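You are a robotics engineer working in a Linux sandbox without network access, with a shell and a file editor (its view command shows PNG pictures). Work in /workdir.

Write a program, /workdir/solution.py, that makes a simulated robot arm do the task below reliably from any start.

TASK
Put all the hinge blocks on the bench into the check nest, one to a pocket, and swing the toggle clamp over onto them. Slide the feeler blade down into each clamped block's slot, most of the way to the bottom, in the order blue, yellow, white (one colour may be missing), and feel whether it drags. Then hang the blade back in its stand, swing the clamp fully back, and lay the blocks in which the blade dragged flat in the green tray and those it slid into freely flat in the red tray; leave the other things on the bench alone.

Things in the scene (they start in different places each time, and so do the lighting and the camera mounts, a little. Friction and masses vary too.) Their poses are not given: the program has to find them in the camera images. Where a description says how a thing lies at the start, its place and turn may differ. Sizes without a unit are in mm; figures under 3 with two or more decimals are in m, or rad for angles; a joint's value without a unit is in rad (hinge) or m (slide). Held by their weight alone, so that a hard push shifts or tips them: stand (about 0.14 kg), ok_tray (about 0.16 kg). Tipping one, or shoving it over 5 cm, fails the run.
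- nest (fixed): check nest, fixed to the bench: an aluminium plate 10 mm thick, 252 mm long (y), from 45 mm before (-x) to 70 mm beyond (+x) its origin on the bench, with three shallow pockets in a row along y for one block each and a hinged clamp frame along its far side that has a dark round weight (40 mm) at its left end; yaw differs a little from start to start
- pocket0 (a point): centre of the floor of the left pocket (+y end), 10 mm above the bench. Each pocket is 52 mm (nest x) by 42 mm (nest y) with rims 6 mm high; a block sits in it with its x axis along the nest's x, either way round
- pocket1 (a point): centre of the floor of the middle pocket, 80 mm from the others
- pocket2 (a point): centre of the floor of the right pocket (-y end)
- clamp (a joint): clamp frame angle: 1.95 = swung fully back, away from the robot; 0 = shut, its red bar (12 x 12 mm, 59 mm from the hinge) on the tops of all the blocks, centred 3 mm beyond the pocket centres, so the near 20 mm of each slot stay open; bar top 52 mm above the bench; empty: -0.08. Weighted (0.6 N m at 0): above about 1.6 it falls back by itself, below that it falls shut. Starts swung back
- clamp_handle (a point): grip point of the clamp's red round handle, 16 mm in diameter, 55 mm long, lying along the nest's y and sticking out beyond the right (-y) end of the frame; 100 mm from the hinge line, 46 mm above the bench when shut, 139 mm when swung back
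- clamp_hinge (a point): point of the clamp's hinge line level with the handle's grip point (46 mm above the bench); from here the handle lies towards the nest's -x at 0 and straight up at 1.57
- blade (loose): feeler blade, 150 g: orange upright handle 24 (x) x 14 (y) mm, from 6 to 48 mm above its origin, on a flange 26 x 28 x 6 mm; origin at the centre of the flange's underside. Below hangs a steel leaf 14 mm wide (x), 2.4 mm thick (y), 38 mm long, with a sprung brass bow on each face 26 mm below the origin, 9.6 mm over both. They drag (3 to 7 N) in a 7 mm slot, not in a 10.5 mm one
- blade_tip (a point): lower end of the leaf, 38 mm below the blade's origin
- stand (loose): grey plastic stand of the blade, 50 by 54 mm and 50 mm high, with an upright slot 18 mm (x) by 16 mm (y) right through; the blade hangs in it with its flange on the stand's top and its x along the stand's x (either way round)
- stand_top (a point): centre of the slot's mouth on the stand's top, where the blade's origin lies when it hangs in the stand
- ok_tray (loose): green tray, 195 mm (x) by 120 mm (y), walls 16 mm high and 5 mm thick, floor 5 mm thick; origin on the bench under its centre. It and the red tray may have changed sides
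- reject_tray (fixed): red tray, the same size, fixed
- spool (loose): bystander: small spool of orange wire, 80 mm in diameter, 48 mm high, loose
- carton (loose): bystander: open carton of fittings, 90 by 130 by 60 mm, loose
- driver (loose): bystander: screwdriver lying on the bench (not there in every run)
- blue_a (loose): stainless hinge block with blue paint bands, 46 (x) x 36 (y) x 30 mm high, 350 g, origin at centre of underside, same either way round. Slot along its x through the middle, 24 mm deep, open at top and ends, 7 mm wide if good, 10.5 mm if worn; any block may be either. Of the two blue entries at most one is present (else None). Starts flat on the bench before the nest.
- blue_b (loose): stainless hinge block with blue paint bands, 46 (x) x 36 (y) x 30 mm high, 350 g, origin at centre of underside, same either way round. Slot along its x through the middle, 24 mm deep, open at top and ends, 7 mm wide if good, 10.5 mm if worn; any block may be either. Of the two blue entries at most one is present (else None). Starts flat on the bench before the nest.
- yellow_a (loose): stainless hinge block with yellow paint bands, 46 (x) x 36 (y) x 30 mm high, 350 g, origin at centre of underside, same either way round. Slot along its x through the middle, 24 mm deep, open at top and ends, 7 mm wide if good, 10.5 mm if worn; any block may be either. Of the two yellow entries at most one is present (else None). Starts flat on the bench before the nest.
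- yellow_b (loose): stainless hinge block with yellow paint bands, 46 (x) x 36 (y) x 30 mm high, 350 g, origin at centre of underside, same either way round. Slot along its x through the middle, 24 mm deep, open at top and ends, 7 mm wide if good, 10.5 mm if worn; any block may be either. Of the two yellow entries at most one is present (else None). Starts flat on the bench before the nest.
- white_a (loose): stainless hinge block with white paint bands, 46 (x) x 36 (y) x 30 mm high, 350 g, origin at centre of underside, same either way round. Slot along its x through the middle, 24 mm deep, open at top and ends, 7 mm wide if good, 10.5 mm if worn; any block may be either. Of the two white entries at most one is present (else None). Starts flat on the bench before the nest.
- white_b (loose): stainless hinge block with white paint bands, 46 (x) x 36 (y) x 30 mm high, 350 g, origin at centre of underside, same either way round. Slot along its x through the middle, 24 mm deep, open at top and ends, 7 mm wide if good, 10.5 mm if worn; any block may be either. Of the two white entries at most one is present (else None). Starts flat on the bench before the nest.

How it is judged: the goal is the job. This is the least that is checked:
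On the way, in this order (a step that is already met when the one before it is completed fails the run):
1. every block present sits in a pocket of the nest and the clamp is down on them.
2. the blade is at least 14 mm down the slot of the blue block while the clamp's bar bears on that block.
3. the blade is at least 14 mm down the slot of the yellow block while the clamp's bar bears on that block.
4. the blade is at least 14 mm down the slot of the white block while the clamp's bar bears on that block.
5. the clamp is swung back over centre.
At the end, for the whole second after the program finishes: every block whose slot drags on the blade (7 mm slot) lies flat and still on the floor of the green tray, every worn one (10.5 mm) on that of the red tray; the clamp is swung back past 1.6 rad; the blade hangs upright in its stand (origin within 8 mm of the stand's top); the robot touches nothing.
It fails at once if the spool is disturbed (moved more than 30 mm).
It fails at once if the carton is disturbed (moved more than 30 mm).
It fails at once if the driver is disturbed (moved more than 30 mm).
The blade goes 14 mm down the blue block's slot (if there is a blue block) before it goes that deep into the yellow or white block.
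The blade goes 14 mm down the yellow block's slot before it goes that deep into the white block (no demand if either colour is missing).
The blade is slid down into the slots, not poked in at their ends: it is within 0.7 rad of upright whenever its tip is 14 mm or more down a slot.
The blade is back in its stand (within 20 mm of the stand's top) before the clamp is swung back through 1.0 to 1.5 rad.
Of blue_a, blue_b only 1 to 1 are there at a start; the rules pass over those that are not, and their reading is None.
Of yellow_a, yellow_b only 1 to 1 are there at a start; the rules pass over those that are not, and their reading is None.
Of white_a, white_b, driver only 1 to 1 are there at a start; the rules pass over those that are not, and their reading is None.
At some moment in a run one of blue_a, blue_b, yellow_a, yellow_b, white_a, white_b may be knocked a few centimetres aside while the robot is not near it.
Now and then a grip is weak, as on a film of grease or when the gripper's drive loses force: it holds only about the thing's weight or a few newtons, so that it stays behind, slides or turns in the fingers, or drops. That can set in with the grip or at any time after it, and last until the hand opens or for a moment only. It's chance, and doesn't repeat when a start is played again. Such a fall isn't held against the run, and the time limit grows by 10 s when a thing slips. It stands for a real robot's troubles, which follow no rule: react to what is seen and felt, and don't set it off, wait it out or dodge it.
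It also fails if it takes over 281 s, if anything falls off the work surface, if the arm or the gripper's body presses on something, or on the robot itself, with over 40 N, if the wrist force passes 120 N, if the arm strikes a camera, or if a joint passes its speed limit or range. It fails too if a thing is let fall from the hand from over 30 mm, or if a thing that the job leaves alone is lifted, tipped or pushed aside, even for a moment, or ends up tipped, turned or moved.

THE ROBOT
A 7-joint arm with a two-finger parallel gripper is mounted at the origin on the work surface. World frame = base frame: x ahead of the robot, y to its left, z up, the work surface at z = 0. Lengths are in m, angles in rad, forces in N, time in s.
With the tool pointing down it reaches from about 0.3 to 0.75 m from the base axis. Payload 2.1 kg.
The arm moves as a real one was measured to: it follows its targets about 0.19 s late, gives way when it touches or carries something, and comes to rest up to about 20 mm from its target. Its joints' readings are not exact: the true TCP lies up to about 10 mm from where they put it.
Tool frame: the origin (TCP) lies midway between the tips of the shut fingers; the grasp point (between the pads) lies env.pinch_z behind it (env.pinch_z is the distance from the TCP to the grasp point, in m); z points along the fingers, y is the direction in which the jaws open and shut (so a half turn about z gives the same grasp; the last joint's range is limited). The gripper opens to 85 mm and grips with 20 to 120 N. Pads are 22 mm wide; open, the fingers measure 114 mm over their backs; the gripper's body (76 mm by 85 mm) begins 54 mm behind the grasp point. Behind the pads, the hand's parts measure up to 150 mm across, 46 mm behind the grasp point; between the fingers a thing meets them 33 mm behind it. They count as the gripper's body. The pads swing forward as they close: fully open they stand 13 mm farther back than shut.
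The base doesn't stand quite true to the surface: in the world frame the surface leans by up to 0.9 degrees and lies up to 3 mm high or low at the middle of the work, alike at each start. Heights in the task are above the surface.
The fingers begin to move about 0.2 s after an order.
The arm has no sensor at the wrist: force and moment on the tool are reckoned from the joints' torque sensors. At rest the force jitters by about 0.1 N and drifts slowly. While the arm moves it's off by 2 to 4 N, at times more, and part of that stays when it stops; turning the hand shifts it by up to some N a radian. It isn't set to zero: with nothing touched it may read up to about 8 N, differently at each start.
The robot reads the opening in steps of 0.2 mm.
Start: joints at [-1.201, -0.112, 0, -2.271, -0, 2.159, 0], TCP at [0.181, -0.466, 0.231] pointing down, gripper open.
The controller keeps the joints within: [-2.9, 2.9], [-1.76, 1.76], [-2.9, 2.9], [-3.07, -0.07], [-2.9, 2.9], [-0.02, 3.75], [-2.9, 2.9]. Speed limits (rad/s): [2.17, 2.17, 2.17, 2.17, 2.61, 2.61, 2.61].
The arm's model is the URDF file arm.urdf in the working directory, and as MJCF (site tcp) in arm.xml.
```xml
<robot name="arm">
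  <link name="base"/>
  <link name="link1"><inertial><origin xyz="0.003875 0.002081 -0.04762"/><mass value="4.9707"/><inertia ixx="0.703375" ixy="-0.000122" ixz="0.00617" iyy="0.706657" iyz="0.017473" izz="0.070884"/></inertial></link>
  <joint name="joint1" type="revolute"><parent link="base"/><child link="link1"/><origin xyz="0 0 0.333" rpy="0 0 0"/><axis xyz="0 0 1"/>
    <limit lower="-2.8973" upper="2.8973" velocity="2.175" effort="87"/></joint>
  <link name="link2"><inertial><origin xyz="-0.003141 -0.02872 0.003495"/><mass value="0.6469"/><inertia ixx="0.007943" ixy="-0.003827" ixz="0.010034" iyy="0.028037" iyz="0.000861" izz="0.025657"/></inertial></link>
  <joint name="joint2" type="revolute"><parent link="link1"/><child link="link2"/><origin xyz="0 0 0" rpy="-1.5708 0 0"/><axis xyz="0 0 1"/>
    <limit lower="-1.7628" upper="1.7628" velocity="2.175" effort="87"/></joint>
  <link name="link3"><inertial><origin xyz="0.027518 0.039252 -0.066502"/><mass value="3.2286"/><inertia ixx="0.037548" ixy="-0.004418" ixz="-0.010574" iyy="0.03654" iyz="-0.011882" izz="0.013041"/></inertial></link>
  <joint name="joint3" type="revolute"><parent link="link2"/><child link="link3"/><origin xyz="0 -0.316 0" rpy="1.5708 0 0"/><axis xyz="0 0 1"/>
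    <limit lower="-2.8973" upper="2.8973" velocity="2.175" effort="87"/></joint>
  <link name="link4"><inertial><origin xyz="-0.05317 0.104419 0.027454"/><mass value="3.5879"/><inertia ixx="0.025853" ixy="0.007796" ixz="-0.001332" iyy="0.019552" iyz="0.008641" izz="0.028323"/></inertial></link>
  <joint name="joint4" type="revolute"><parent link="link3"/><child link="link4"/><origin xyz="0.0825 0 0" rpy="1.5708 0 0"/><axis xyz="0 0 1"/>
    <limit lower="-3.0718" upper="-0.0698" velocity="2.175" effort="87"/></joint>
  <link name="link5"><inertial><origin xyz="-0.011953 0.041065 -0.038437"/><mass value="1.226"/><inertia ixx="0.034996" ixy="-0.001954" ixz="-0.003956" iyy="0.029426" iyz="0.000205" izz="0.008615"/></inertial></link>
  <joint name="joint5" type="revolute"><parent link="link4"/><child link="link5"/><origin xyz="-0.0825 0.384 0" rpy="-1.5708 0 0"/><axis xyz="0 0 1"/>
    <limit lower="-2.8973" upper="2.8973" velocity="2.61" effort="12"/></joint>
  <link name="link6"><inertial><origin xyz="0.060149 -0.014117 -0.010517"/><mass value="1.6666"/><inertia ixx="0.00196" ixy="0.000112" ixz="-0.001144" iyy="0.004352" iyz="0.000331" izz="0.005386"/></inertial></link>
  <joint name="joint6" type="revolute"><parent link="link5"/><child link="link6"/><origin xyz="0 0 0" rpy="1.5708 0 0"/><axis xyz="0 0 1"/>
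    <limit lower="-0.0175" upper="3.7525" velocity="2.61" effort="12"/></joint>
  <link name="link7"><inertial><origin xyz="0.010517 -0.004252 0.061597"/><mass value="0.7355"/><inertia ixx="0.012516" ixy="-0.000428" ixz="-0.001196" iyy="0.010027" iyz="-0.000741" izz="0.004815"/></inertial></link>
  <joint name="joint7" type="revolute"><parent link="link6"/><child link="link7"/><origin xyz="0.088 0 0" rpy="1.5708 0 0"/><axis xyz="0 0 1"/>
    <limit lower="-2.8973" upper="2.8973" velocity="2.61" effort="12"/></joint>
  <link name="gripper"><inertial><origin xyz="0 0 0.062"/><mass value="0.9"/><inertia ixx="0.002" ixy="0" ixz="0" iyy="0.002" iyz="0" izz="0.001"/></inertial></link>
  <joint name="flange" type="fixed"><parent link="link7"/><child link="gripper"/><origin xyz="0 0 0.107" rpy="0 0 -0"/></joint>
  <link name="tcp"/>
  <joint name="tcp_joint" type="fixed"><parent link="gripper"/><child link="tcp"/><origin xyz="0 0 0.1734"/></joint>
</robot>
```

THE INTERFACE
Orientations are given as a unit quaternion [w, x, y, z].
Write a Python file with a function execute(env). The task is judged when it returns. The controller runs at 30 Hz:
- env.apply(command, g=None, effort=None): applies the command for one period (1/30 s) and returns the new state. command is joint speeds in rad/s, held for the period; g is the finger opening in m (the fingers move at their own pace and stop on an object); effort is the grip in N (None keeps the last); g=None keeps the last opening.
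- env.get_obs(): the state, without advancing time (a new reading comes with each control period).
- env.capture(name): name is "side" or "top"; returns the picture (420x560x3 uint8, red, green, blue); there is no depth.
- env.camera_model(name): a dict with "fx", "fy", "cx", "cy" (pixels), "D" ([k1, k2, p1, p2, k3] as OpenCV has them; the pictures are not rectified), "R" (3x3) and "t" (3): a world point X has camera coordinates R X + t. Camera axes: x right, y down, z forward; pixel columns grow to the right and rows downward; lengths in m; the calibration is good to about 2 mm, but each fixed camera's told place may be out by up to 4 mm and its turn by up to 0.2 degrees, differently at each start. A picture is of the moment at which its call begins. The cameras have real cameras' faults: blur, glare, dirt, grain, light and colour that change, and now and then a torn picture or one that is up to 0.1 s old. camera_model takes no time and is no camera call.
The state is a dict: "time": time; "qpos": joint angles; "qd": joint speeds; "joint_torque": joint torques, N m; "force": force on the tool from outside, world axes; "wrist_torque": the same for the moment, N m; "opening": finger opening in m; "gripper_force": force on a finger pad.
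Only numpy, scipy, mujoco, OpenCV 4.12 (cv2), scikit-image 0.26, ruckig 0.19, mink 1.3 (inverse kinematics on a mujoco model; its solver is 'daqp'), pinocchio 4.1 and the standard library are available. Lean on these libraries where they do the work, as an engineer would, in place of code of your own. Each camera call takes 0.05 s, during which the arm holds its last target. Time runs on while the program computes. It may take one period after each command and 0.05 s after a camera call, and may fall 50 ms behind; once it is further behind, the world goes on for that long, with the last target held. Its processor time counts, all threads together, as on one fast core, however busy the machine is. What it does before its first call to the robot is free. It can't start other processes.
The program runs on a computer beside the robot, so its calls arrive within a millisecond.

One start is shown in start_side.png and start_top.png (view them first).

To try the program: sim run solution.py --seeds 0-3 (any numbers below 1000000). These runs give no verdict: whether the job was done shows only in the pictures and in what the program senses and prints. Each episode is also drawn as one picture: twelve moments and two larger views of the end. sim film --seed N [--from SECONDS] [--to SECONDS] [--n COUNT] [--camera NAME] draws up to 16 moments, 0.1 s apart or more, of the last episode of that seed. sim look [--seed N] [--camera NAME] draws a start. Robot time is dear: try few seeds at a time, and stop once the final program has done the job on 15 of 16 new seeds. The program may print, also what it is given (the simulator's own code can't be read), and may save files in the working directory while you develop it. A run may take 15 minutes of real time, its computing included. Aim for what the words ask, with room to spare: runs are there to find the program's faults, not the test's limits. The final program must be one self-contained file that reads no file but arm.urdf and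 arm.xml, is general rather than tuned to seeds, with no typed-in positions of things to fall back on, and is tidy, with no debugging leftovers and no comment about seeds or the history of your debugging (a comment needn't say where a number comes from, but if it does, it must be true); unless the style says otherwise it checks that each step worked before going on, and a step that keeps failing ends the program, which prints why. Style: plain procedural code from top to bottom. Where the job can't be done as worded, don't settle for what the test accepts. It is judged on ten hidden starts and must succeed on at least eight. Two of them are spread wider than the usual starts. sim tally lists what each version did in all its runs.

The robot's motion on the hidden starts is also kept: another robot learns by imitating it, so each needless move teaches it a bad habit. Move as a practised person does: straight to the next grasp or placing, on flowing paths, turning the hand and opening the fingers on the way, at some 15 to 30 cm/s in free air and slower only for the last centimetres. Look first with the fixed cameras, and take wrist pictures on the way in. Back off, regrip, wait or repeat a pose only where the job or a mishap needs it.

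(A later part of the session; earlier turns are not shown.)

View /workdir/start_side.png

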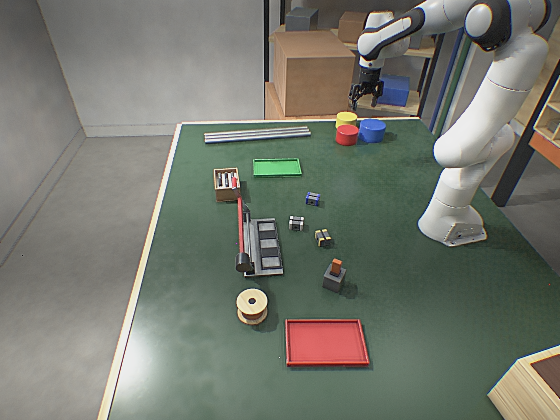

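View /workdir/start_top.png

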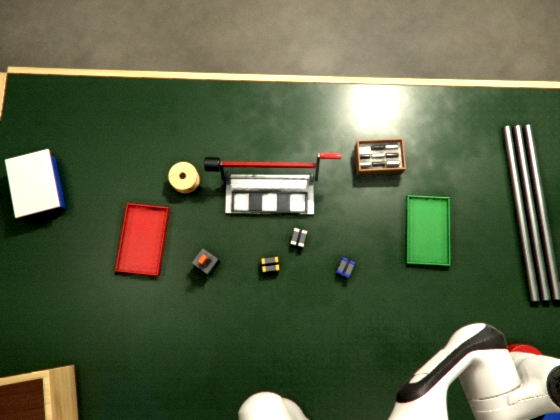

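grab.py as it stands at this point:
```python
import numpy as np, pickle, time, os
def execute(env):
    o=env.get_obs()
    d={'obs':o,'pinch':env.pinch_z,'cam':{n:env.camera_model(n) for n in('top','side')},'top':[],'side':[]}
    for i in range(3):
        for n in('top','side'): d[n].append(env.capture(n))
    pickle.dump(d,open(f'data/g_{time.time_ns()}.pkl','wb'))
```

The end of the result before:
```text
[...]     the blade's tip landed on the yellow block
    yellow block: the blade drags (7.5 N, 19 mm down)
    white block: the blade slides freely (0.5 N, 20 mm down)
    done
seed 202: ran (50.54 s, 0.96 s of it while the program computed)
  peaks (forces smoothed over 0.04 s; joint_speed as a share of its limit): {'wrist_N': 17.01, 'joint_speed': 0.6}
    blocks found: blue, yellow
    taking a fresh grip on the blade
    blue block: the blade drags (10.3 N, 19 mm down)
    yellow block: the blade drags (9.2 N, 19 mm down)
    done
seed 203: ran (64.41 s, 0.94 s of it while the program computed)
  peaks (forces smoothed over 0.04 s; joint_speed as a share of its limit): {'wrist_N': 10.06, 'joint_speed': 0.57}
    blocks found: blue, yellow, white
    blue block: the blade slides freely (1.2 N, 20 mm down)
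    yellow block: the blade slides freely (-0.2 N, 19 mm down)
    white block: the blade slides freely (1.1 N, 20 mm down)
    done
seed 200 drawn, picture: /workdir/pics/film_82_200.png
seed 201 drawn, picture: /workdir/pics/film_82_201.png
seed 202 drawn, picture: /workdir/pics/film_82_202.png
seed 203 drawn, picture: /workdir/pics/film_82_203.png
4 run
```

```bash
cd /workdir; cat > ends.py <<'E'
import cv2,sys,glob,os,numpy as np
rows=[]
for s in sys.argv[1:]:
    f=max(glob.glob(f'pics/film_*_{s}.png'),key=os.path.getmtime); im=cv2.imread(f)[675:]
    t=np.hstack([im[60:350,90:530],im[110:400,700:1080]]); cv2.putText(t,s,(5,20),0,.7,(0,255,255),2); rows.append(t)
cv2.imwrite('/tmp/e.png',np.vstack([np.hstack(rows[i:i+2]) for i in range(0,len(rows),2)]))
E
python3 ends.py 200 201 202 203; sim run solution.py --seeds 204-207 | grep -v 'printed:\|drawn'
```

View /tmp/e.png

```text
seed 204: ran (64.08 s, 0.91 s of it while the program computed)
  peaks (forces smoothed over 0.04 s; joint_speed as a share of its limit): {'wrist_N': 12.5, 'joint_speed': 0.58}
    blocks found: blue, yellow, white
    blue block: the blade drags (8.1 N, 20 mm down)
    yellow block: the blade drags (7.5 N, 19 mm down)
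    white block: the blade slides freely (1.1 N, 21 mm down)
    done
seed 205: ran (71.77 s, 1.17 s of it while the program computed)
  peaks (forces smoothed over 0.04 s; joint_speed as a share of its limit): {'wrist_N': 13.26, 'joint_speed': 0.59}
    blocks found: blue, yellow, white
    the grip on the yellow block was weak
    the blue block was found again
    blue block: the blade drags (11.7 N, 20 mm down)
    yellow block: the blade drags (6.6 N, 20 mm down)
    white block: the blade drags (9.1 N, 20 mm down)
    the yellow block was found again
    done
seed 206: ran (67.26 s, 0.76 s of it while the program computed)
  peaks (forces smoothed over 0.04 s; joint_speed as a share of its limit): {'wrist_N': 19.15, 'joint_speed': 0.62}
    blocks found: blue, yellow, white
    taking a fresh grip on the blade
    blue block: the blade drags (8.2 N, 19 mm down)
    yellow block: the blade slides freely (1.2 N, 21 mm down)
    white block: the blade slides freely (1.8 N, 21 mm down)
    done
seed 207: ran (61.57 s, 0.98 s of it while the program computed)
  peaks (forces smoothed over 0.04 s; joint_speed as a share of its limit): {'wrist_N': 12.52, 'joint_speed': 0.59}
    blocks found: blue, yellow
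    the grip on the blue block was weak
    blue block: the blade slides freely (2.2 N, 21 mm down)
    yellow block: the blade drags (9.3 N, 20 mm down)
    the yellow block was found again
    done
4 run
```

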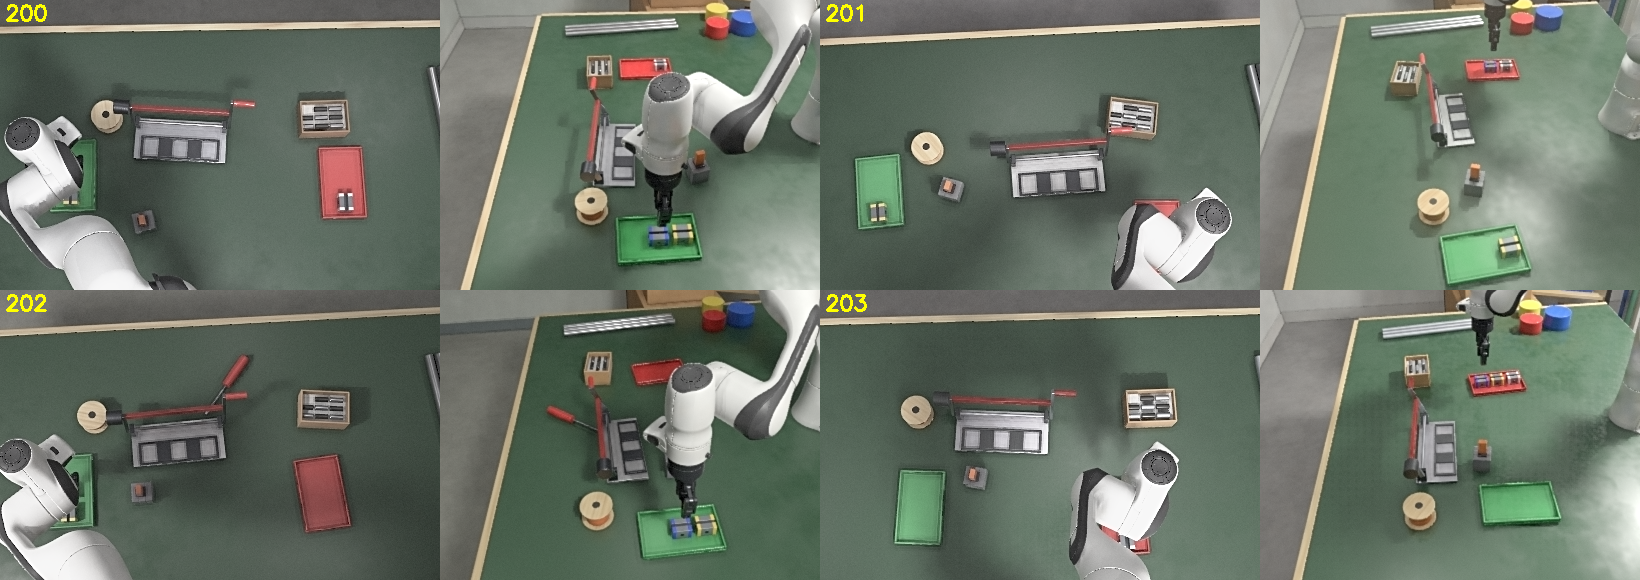

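```bash
cd /workdir; python3 ends.py 204 205 206 207; sim run solution.py --seeds 208-211 | grep -v 'printed:\|drawn'
```

View /tmp/e.png

```text
seed 208: ran (66.24 s, 0.91 s of it while the program computed)
  peaks (forces smoothed over 0.04 s; joint_speed as a share of its limit): {'wrist_N': 10.14, 'joint_speed': 0.58}
    blocks found: blue, yellow, white
    blue block: the blade slides freely (0.9 N, 20 mm down)
    yellow block: the blade drags (7.5 N, 20 mm down)
    white block: the blade drags (6.9 N, 20 mm down)
    done
seed 209: ran (49.74 s, 1.01 s of it while the program computed)
  peaks (forces smoothed over 0.04 s; joint_speed as a share of its limit): {'wrist_N': 10.42, 'joint_speed': 0.58}
    blocks found: blue, yellow
    blue block: the blade slides freely (0.9 N, 20 mm down)
    yellow block: the blade slides freely (-1.2 N, 19 mm down)
    done
seed 210: ran (63.67 s, 0.92 s of it while the program computed)
  peaks (forces smoothed over 0.04 s; joint_speed as a share of its limit): {'wrist_N': 10.08, 'joint_speed': 0.59}
    blocks found: blue, yellow, white
    blue block: the blade drags (6.7 N, 20 mm down)
    yellow block: the blade slides freely (1.0 N, 20 mm down)
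    white block: the blade slides freely (1.4 N, 21 mm down)
    done
seed 211: ran (51.73 s, 1.06 s of it while the program computed)
  peaks (forces smoothed over 0.04 s; joint_speed as a share of its limit): {'wrist_N': 9.79, 'joint_speed': 0.59}
    blocks found: blue, yellow
    blue block: the blade slides freely (0.2 N, 19 mm down)
    yellow block: the blade slides freely (-1.2 N, 19 mm down)
    the blue block was found again
    done
4 run
```

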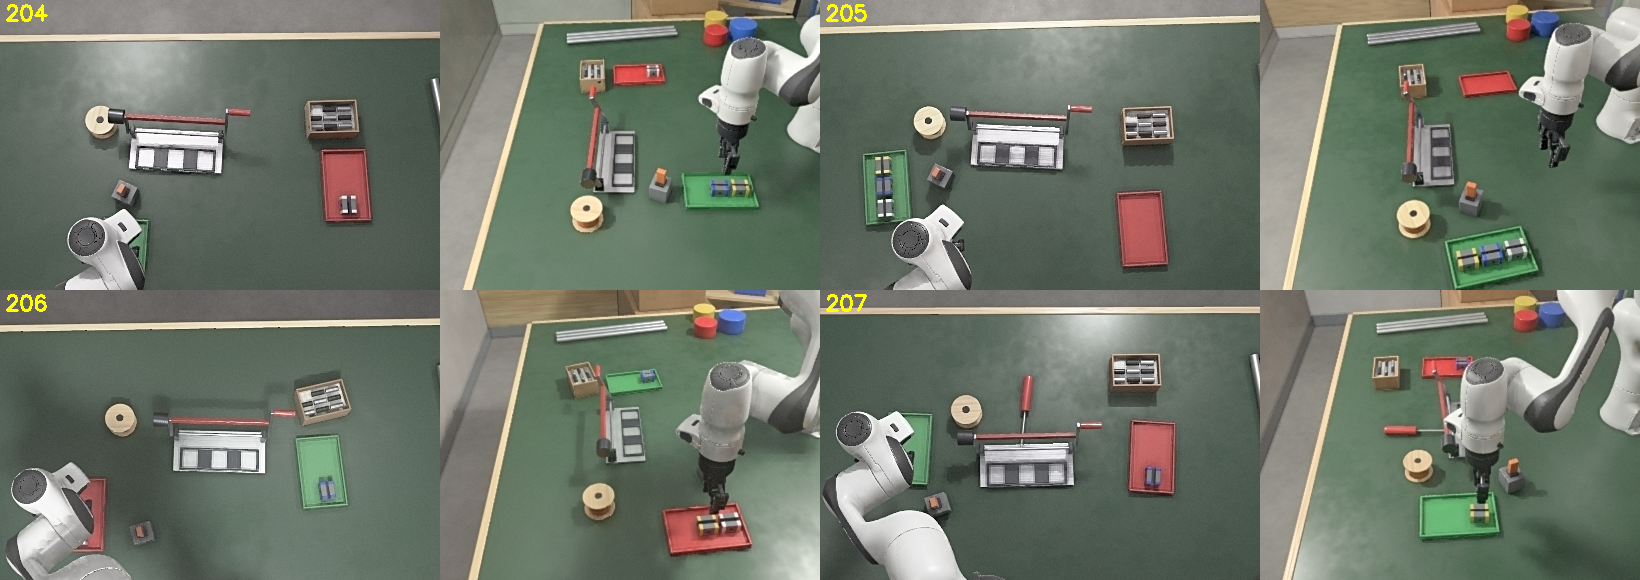

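```bash
cd /workdir; sim run solution.py --seeds 212-215 | grep -v 'printed:\|drawn'; python3 ends.py 208 209 210 211 212 213 214 215
```

View /tmp/e.png

```text
seed 212: ran (63.3 s, 0.8 s of it while the program computed)
  peaks (forces smoothed over 0.04 s; joint_speed as a share of its limit): {'wrist_N': 11.05, 'joint_speed': 0.64}
    blocks found: blue, yellow, white
    blue block: the blade slides freely (0.3 N, 19 mm down)
    yellow block: the blade drags (6.4 N, 20 mm down)
    white block: the blade drags (8.6 N, 20 mm down)
    done
seed 213: ran (51.56 s, 0.91 s of it while the program computed)
  peaks (forces smoothed over 0.04 s; joint_speed as a share of its limit): {'wrist_N': 21.61, 'joint_speed': 0.55}
    blocks found: blue, yellow
    taking a fresh grip on the blade
    blue block: the blade slides freely (0.2 N, 20 mm down)
    yellow block: the blade drags (6.8 N, 20 mm down)
    done
seed 214: ran (50.12 s, 0.88 s of it while the program computed)
  peaks (forces smoothed over 0.04 s; joint_speed as a share of its limit): {'wrist_N': 10.07, 'joint_speed': 0.5}
    blocks found: blue, yellow
    blue block: the blade slides freely (-1.0 N, 19 mm down)
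    yellow block: the blade slides freely (-1.0 N, 19 mm down)
    done
seed 215: ran (2.04 s, 0.44 s of it while the program computed)
  peaks (forces smoothed over 0.04 s; joint_speed as a share of its limit): {'wrist_N': 0.06, 'joint_speed': 0.0}
    stopped: the red tray was not found
4 run
Traceback (most recent call last):
  File "/workdir/ends.py", line 4, in <module>
    f=max(glob.glob(f'pics/film_*_{s}.png'),key=os.path.getmtime); im=cv2.imread(f)[675:]
ValueError: max() iterable argument is empty
```

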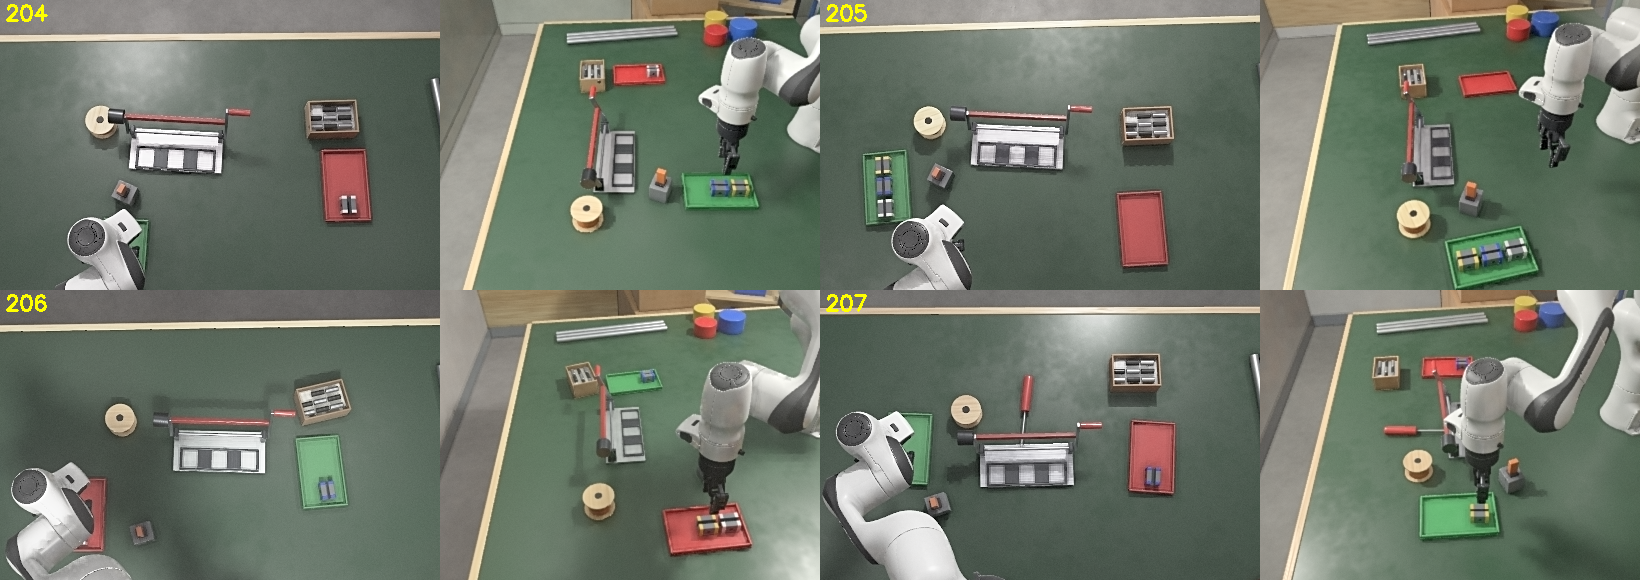

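```bash
cd /workdir; ls -t pics | head -12; sim run grab.py --seeds 215 | tail -3; mv data/g_*.pkl data/s215.pkl; python3 -c "
import pickle,cv2,numpy as np
d=pickle.load(open('data/s215.pkl','rb')); cv2.imwrite('/tmp/a.png',cv2.resize(np.hstack([d['top'][0],d['side'][0]])[...,::-1],None,fx=1.5,fy=1.5))"; cat t_sv.py
```

View /tmp/a.png

```text
film_94_214.png
film_94_213.png
film_94_212.png
film_90_211.png
film_90_210.png
film_90_209.png
film_90_208.png
film_86_207.png
film_86_206.png
film_86_205.png
film_86_204.png
film_82_203.png
seed 215: ran (1.6 s)
  peaks (forces smoothed over 0.04 s; joint_speed as a share of its limit): {'wrist_N': 0.06, 'joint_speed': 0.0}
1 run
import pickle,sys,time
exec(''.join(open(f'src/{f}.py').read() for f in('a_head','b_motion','c_vision','d_scene','e_task')))
np.set_printoptions(precision=3,suppress=True,linewidth=190)
class E:
    def __init__(s,D): s.D=D; s.k={'top':0,'side':0}
    def capture(s,n): s.k[n]+=1; return s.D[n][s.k[n]%3]
    def get_obs(s): return s.D['obs']
    def camera_model(s,n): return s.D['cam'][n]
out=[]
for s in range(int(sys.argv[1]),int(sys.argv[2])):
    D=pickle.load(open(f'data/s{s}.pkl','rb')); r=connect(E(D)); t=time.time()
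    try: sc=survey(r)
    except RuntimeError as e: print(s,'FAIL',e); continue
    t=time.time()-t; row=[]
    for b in sc.blocks:
        f=[refine(photograph(r,n),r.cameras[n],b.model,b.place,sc.backdrops[n]) for n in('top','side')]
        g=block_grasp(sc,b,sc.nest.place[3])
        row.append(f'{b.colour[0]} '+' '.join(f'{x.explained:.2f}/{x.likeness:.2f}' for x in f)+f' gap{min(g[2]*1e3,99):.0f}/{g[1]*1e3:.0f}')
    print(s,f'{t:.2f}',len(r.tie_points),' | '.join(row))
    im=D['top'][0].copy()
    for th in [sc.nest,sc.stand,*sc.trays.values(),*sc.blocks]:
        for q in project(r.cameras['top'],to_bench(th.place,th.model.quads[th.model.labels%6==5])): cv2.polylines(im,[np.int32(q*16)],True,dict(blue=(0,0,255),yellow=(255,255,0),white=(255,255,255)).get(getattr(th,'colour',''),(255,0,255)),1,8,4)
    out.append(im[90:330,70:500])
out+=[out[0]*0]*(-len(out)%4); cv2.imwrite('/tmp/b.png',np.vstack([np.hstack(out[i:i+4]) for i in range(0,len(out),4)])[:,:,::-1])
```

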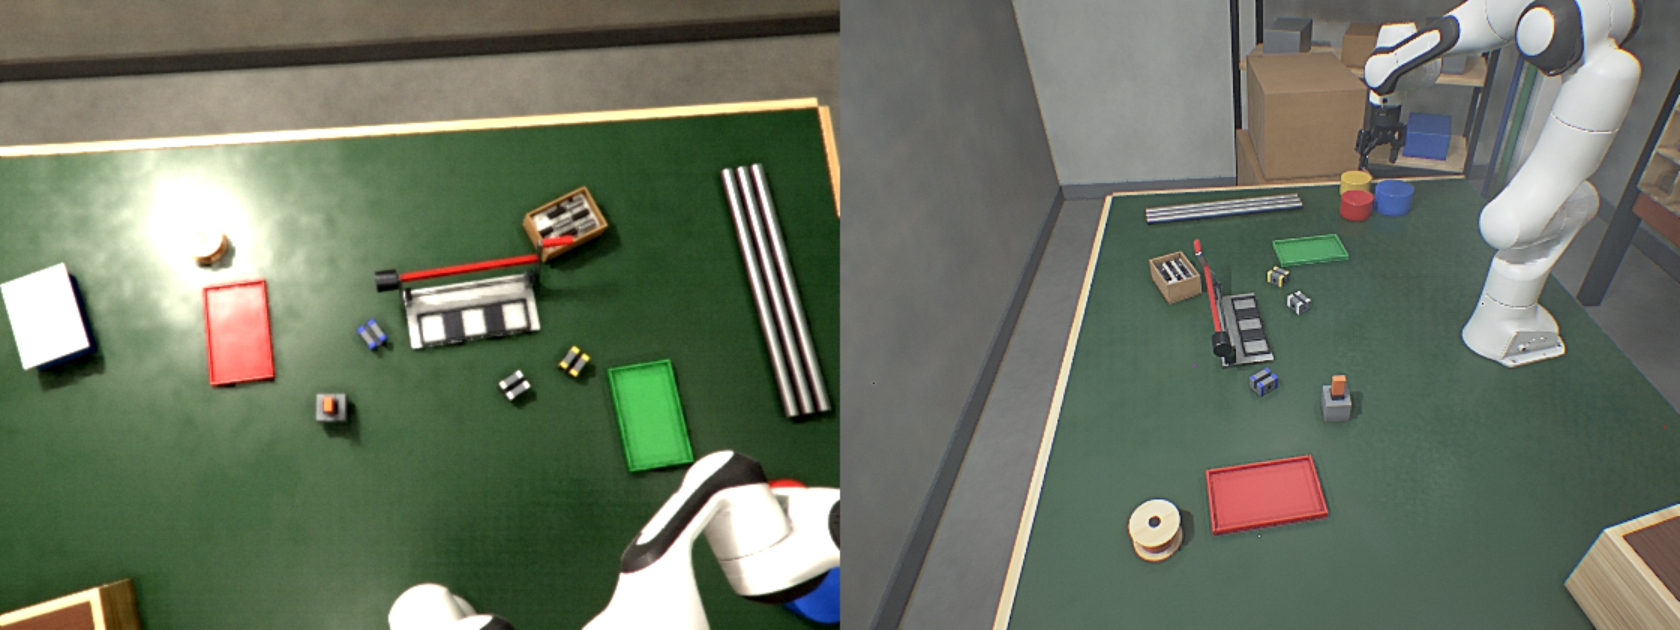

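```bash
cd /workdir; export OMP_NUM_THREADS=1; python3 ends.py 208 209 210 211 212 213 214 214; for s in $(seq 24 79); do sim run grab.py --seeds $s >/dev/null; mv data/g_*.pkl data/s$s.pkl; done; python3 t_sv.py 24 80
```

View /tmp/e.png

```text
24 1.22 5 b 0.98/0.95 0.95/0.90 gap75/56 | y 0.98/0.89 0.96/0.87 gap99/56
25 1.32 6 b 0.98/0.91 0.94/0.82 gap9/56 | y 0.98/0.96 0.94/0.85 gap48/56 | w 0.98/0.97 0.97/0.91 gap24/56
26 1.15 5 b 0.98/0.96 0.95/0.75 gap16/56 | y 0.97/0.94 0.87/0.81 gap61/56
27 1.12 6 b 0.98/0.94 0.94/0.87 gap32/56 | y 0.97/0.89 0.95/0.82 gap36/56 | w 0.98/0.96 0.95/0.87 gap21/56
28 1.16 6 b 0.98/0.94 0.95/0.81 gap65/56 | y 0.98/0.91 0.91/0.85 gap7/56 | w 0.98/0.94 0.97/0.87 gap23/56
29 1.19 6 b 0.98/0.94 0.93/0.79 gap9/50 | y 0.98/0.92 0.94/0.85 gap46/56 | w 0.98/0.95 0.94/0.87 gap7/56
30 1.16 6 b 0.98/0.93 0.93/0.75 gap8/50 | y 0.98/0.87 0.91/0.82 gap30/56 | w 0.98/0.98 0.91/0.88 gap9/50
31 1.12 5 b 0.92/0.85 0.92/0.76 gap36/56 | y 0.97/0.94 0.92/0.81 gap54/56
32 FAIL the green tray was not found
33 1.10 6 b 0.98/0.95 0.91/0.84 gap17/56 | y 0.96/0.89 0.96/0.84 gap31/56 | w 0.98/0.98 0.96/0.94 gap56/56
34 1.13 6 b 0.98/0.92 0.93/0.77 gap44/56 | y 0.98/0.95 0.85/0.66 gap21/56 | w 0.98/0.91 0.96/0.90 gap20/56
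35 1.09 5 b 0.96/0.93 0.86/0.86 gap26/56 | y 0.97/0.89 0.95/0.85 gap18/56
36 1.29 5 b 0.97/0.83 0.95/0.76 gap55/56 | y 0.97/0.92 0.94/0.85 gap96/56
37 1.45 6 b 0.96/0.94 0.94/0.89 gap33/56 | y 0.97/0.91 0.95/0.86 gap24/56 | w 0.98/0.95 0.96/0.91 gap33/56
38 1.26 6 b 0.98/0.95 0.95/0.84 gap42/56 | y 0.95/0.89 0.94/0.77 gap17/56 | w 0.98/0.99 0.96/0.87 gap51/56
39 1.29 5 y 0.96/0.89 0.94/0.85 gap39/56 | w 0.98/0.90 0.88/0.88 gap6/56
40 1.36 5 b 0.97/0.95 0.95/0.92 gap11/56 | y 0.98/0.94 0.94/0.89 gap37/56
41 1.31 6 b 0.96/0.91 0.94/0.82 gap29/56 | y 0.98/0.92 0.95/0.89 gap29/56 | w 0.98/0.94 0.97/0.86 gap17/56
42 1.32 6 b 0.97/0.92 0.85/0.77 gap27/56 | y 0.97/0.91 0.85/0.75 gap37/56 | w 0.98/0.89 0.90/0.88 gap63/56
43 1.26 5 b 0.97/0.96 0.96/0.80 gap43/56 | y 0.97/0.94 0.95/0.90 gap37/56
44 1.30 6 b 0.97/0.94 0.95/0.90 gap38/56 | y 0.97/0.87 0.95/0.82 gap44/56 | w 0.98/0.89 0.96/0.89 gap38/56
45 1.43 6 b 0.95/0.90 0.90/0.84 gap49/56 | y 0.95/0.87 0.96/0.86 gap61/56 | w 0.98/0.92 0.96/0.79 gap51/56
46 1.30 6 b 0.97/0.94 0.94/0.74 gap36/56 | y 0.97/0.85 0.95/0.78 gap57/56 | w 0.97/0.97 0.92/0.92 gap50/56
47 1.28 6 b 0.97/0.95 0.94/0.80 gap75/56 | y 0.98/0.92 0.95/0.78 gap78/56 | w 0.98/0.96 0.95/0.88 gap47/56
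48 1.22 6 b 0.99/0.94 0.91/0.82 gap-0/56 | y 0.98/0.95 0.95/0.87 gap19/56 | w 0.98/0.98 0.96/0.91 gap46/56
49 1.30 5 b 0.98/0.97 0.94/0.76 gap45/56 | y 0.98/0.95 0.93/0.80 gap55/56
50 1.62 6 b 0.96/0.96 0.84/0.61 gap7/44 | y 0.97/0.89 0.90/0.79 gap61/56 | w 0.97/0.95 0.93/0.86 gap47/56
51 1.19 5 b 0.98/0.94 0.74/0.59 gap7/56 | y 0.97/0.94 0.93/0.91 gap30/56 | w 0.98/0.96 0.96/0.76 gap73/56
52 1.26 6 b 0.96/0.94 0.90/0.78 gap5/56 | y 0.97/0.84 0.94/0.79 gap67/56 | w 0.98/0.97 0.93/0.85 gap17/56
53 FAIL the red tray was not found
54 1.25 6 b 0.96/0.91 0.96/0.84 gap13/56 | y 0.95/0.86 0.95/0.86 gap32/56 | w 0.97/0.93 0.95/0.88 gap53/56
55 1.17 6 b 0.98/0.94 0.92/0.89 gap98/56 | y 0.97/0.91 0.95/0.81 gap35/56 | w 0.98/0.97 0.95/0.88 gap32/56
56 FAIL the stand was not found
57 1.23 6 b 0.97/0.93 0.93/0.92 gap18/56 | y 0.97/0.82 0.95/0.80 gap45/56 | w 0.97/0.95 0.95/0.86 gap35/56
58 1.33 5 b 0.96/0.91 0.89/0.79 gap69/56 | y 0.97/0.94 0.94/0.85 gap64/56
59 1.22 6 b 0.98/0.94 0.94/0.89 gap9/56 | y 0.98/0.86 0.93/0.76 gap18/56 | w 0.98/0.93 0.93/0.87 gap22/56
60 1.58 6 b 0.97/0.91 0.89/0.71 gap36/56 | y 0.97/0.95 0.85/0.71 gap6/50 | w 0.97/0.88 0.97/0.84 gap33/56
61 1.19 6 b 0.98/0.85 0.94/0.74 gap31/56 | y 0.97/0.94 0.95/0.86 gap29/56 | w 0.98/0.97 0.96/0.91 gap89/56
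62 1.13 6 b 0.95/0.92 0.91/0.82 gap55/56 | y 0.96/0.88 0.95/0.86 gap23/56 | w 0.98/0.97 0.97/0.95 gap30/56
63 1.11 6 b 0.97/0.93 0.90/0.75 gap29/56 | y 0.95/0.91 0.91/0.84 gap34/56 | w 0.98/0.95 0.93/0.91 gap38/56
64 1.32 6 b 0.97/0.91 0.92/0.89 gap16/56 | y 0.96/0.88 0.94/0.87 gap46/56 | w 0.97/0.88 0.95/0.89 gap72/56
65 1.16 6 b 0.97/0.95 0.94/0.78 gap58/56 | y 0.97/0.90 0.92/0.80 gap29/56 | w 0.98/0.94 0.95/0.91 gap27/56
66 1.05 6 b 0.97/0.95 0.90/0.76 gap17/56 | y 0.97/0.88 0.92/0.82 gap46/56 | w 0.98/0.94 0.95/0.81 gap37/56
67 1.08 6 b 0.98/0.95 0.96/0.86 gap31/56 | y 0.97/0.91 0.96/0.87 gap65/56 | w 0.98/0.95 0.96/0.94 gap70/56
68 1.41 6 b 0.98/0.91 0.85/0.73 gap9/50 | y 0.98/0.91 0.91/0.77 gap44/56 | w 0.98/0.98 0.90/0.85 gap73/56
69 1.12 6 b 0.96/0.94 0.92/0.82 gap23/56 | y 0.97/0.91 0.96/0.78 gap62/56 | w 0.97/0.96 0.96/0.93 gap33/56
70 1.40 6 b 0.98/0.95 0.87/0.81 gap11/56 | y 0.96/0.94 0.86/0.81 gap47/56 | w 0.97/0.93 0.90/0.75 gap9/56
71 1.15 6 b 0.97/0.96 0.94/0.86 gap99/56 | y 0.98/0.94 0.95/0.84 gap23/56 | w 0.98/0.96 0.95/0.84 gap17/56
72 0.96 6 b 0.98/0.95 0.80/0.62 gap36/56 | y 0.97/0.89 0.93/0.82 gap32/56 | w 0.97/0.96 0.90/0.91 gap3/56
73 0.95 6 b 0.97/0.91 0.91/0.75 gap27/56 | y 0.97/0.92 0.95/0.81 gap68/56 | w 0.98/0.90 0.95/0.88 gap34/56
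74 1.06 6 b 0.97/0.93 0.94/0.80 gap54/56 | y 0.97/0.91 0.93/0.78 gap85/56 | w 0.98/0.93 0.95/0.80 gap63/56
75 1.00 6 b 0.97/0.92 0.95/0.87 gap45/56 | y 0.97/0.91 0.94/0.81 gap41/56 | w 0.98/0.90 0.93/0.88 gap27/56
76 1.19 6 b 0.94/0.94 0.95/0.84 gap29/56 | y 0.95/0.93 0.95/0.86 gap34/56 | w 0.98/0.97 0.95/0.94 gap59/56
77 0.99 6 b 0.98/0.94 0.93/0.89 gap52/56 | y 0.97/0.95 0.95/0.87 gap38/56 | w 0.97/0.96 0.97/0.95 gap50/56
78 0.93 6 b 0.96/0.94 0.92/0.86 gap14/56 | y 0.97/0.79 0.96/0.87 gap32/56 | w 0.97/0.95 0.96/0.90 gap49/56
79 0.92 6 b 0.97/0.91 0.93/0.72 gap20/56 | y 0.98/0.90 0.83/0.78 gap35/56 | w 0.98/0.94 0.97/0.89 gap20/56
```

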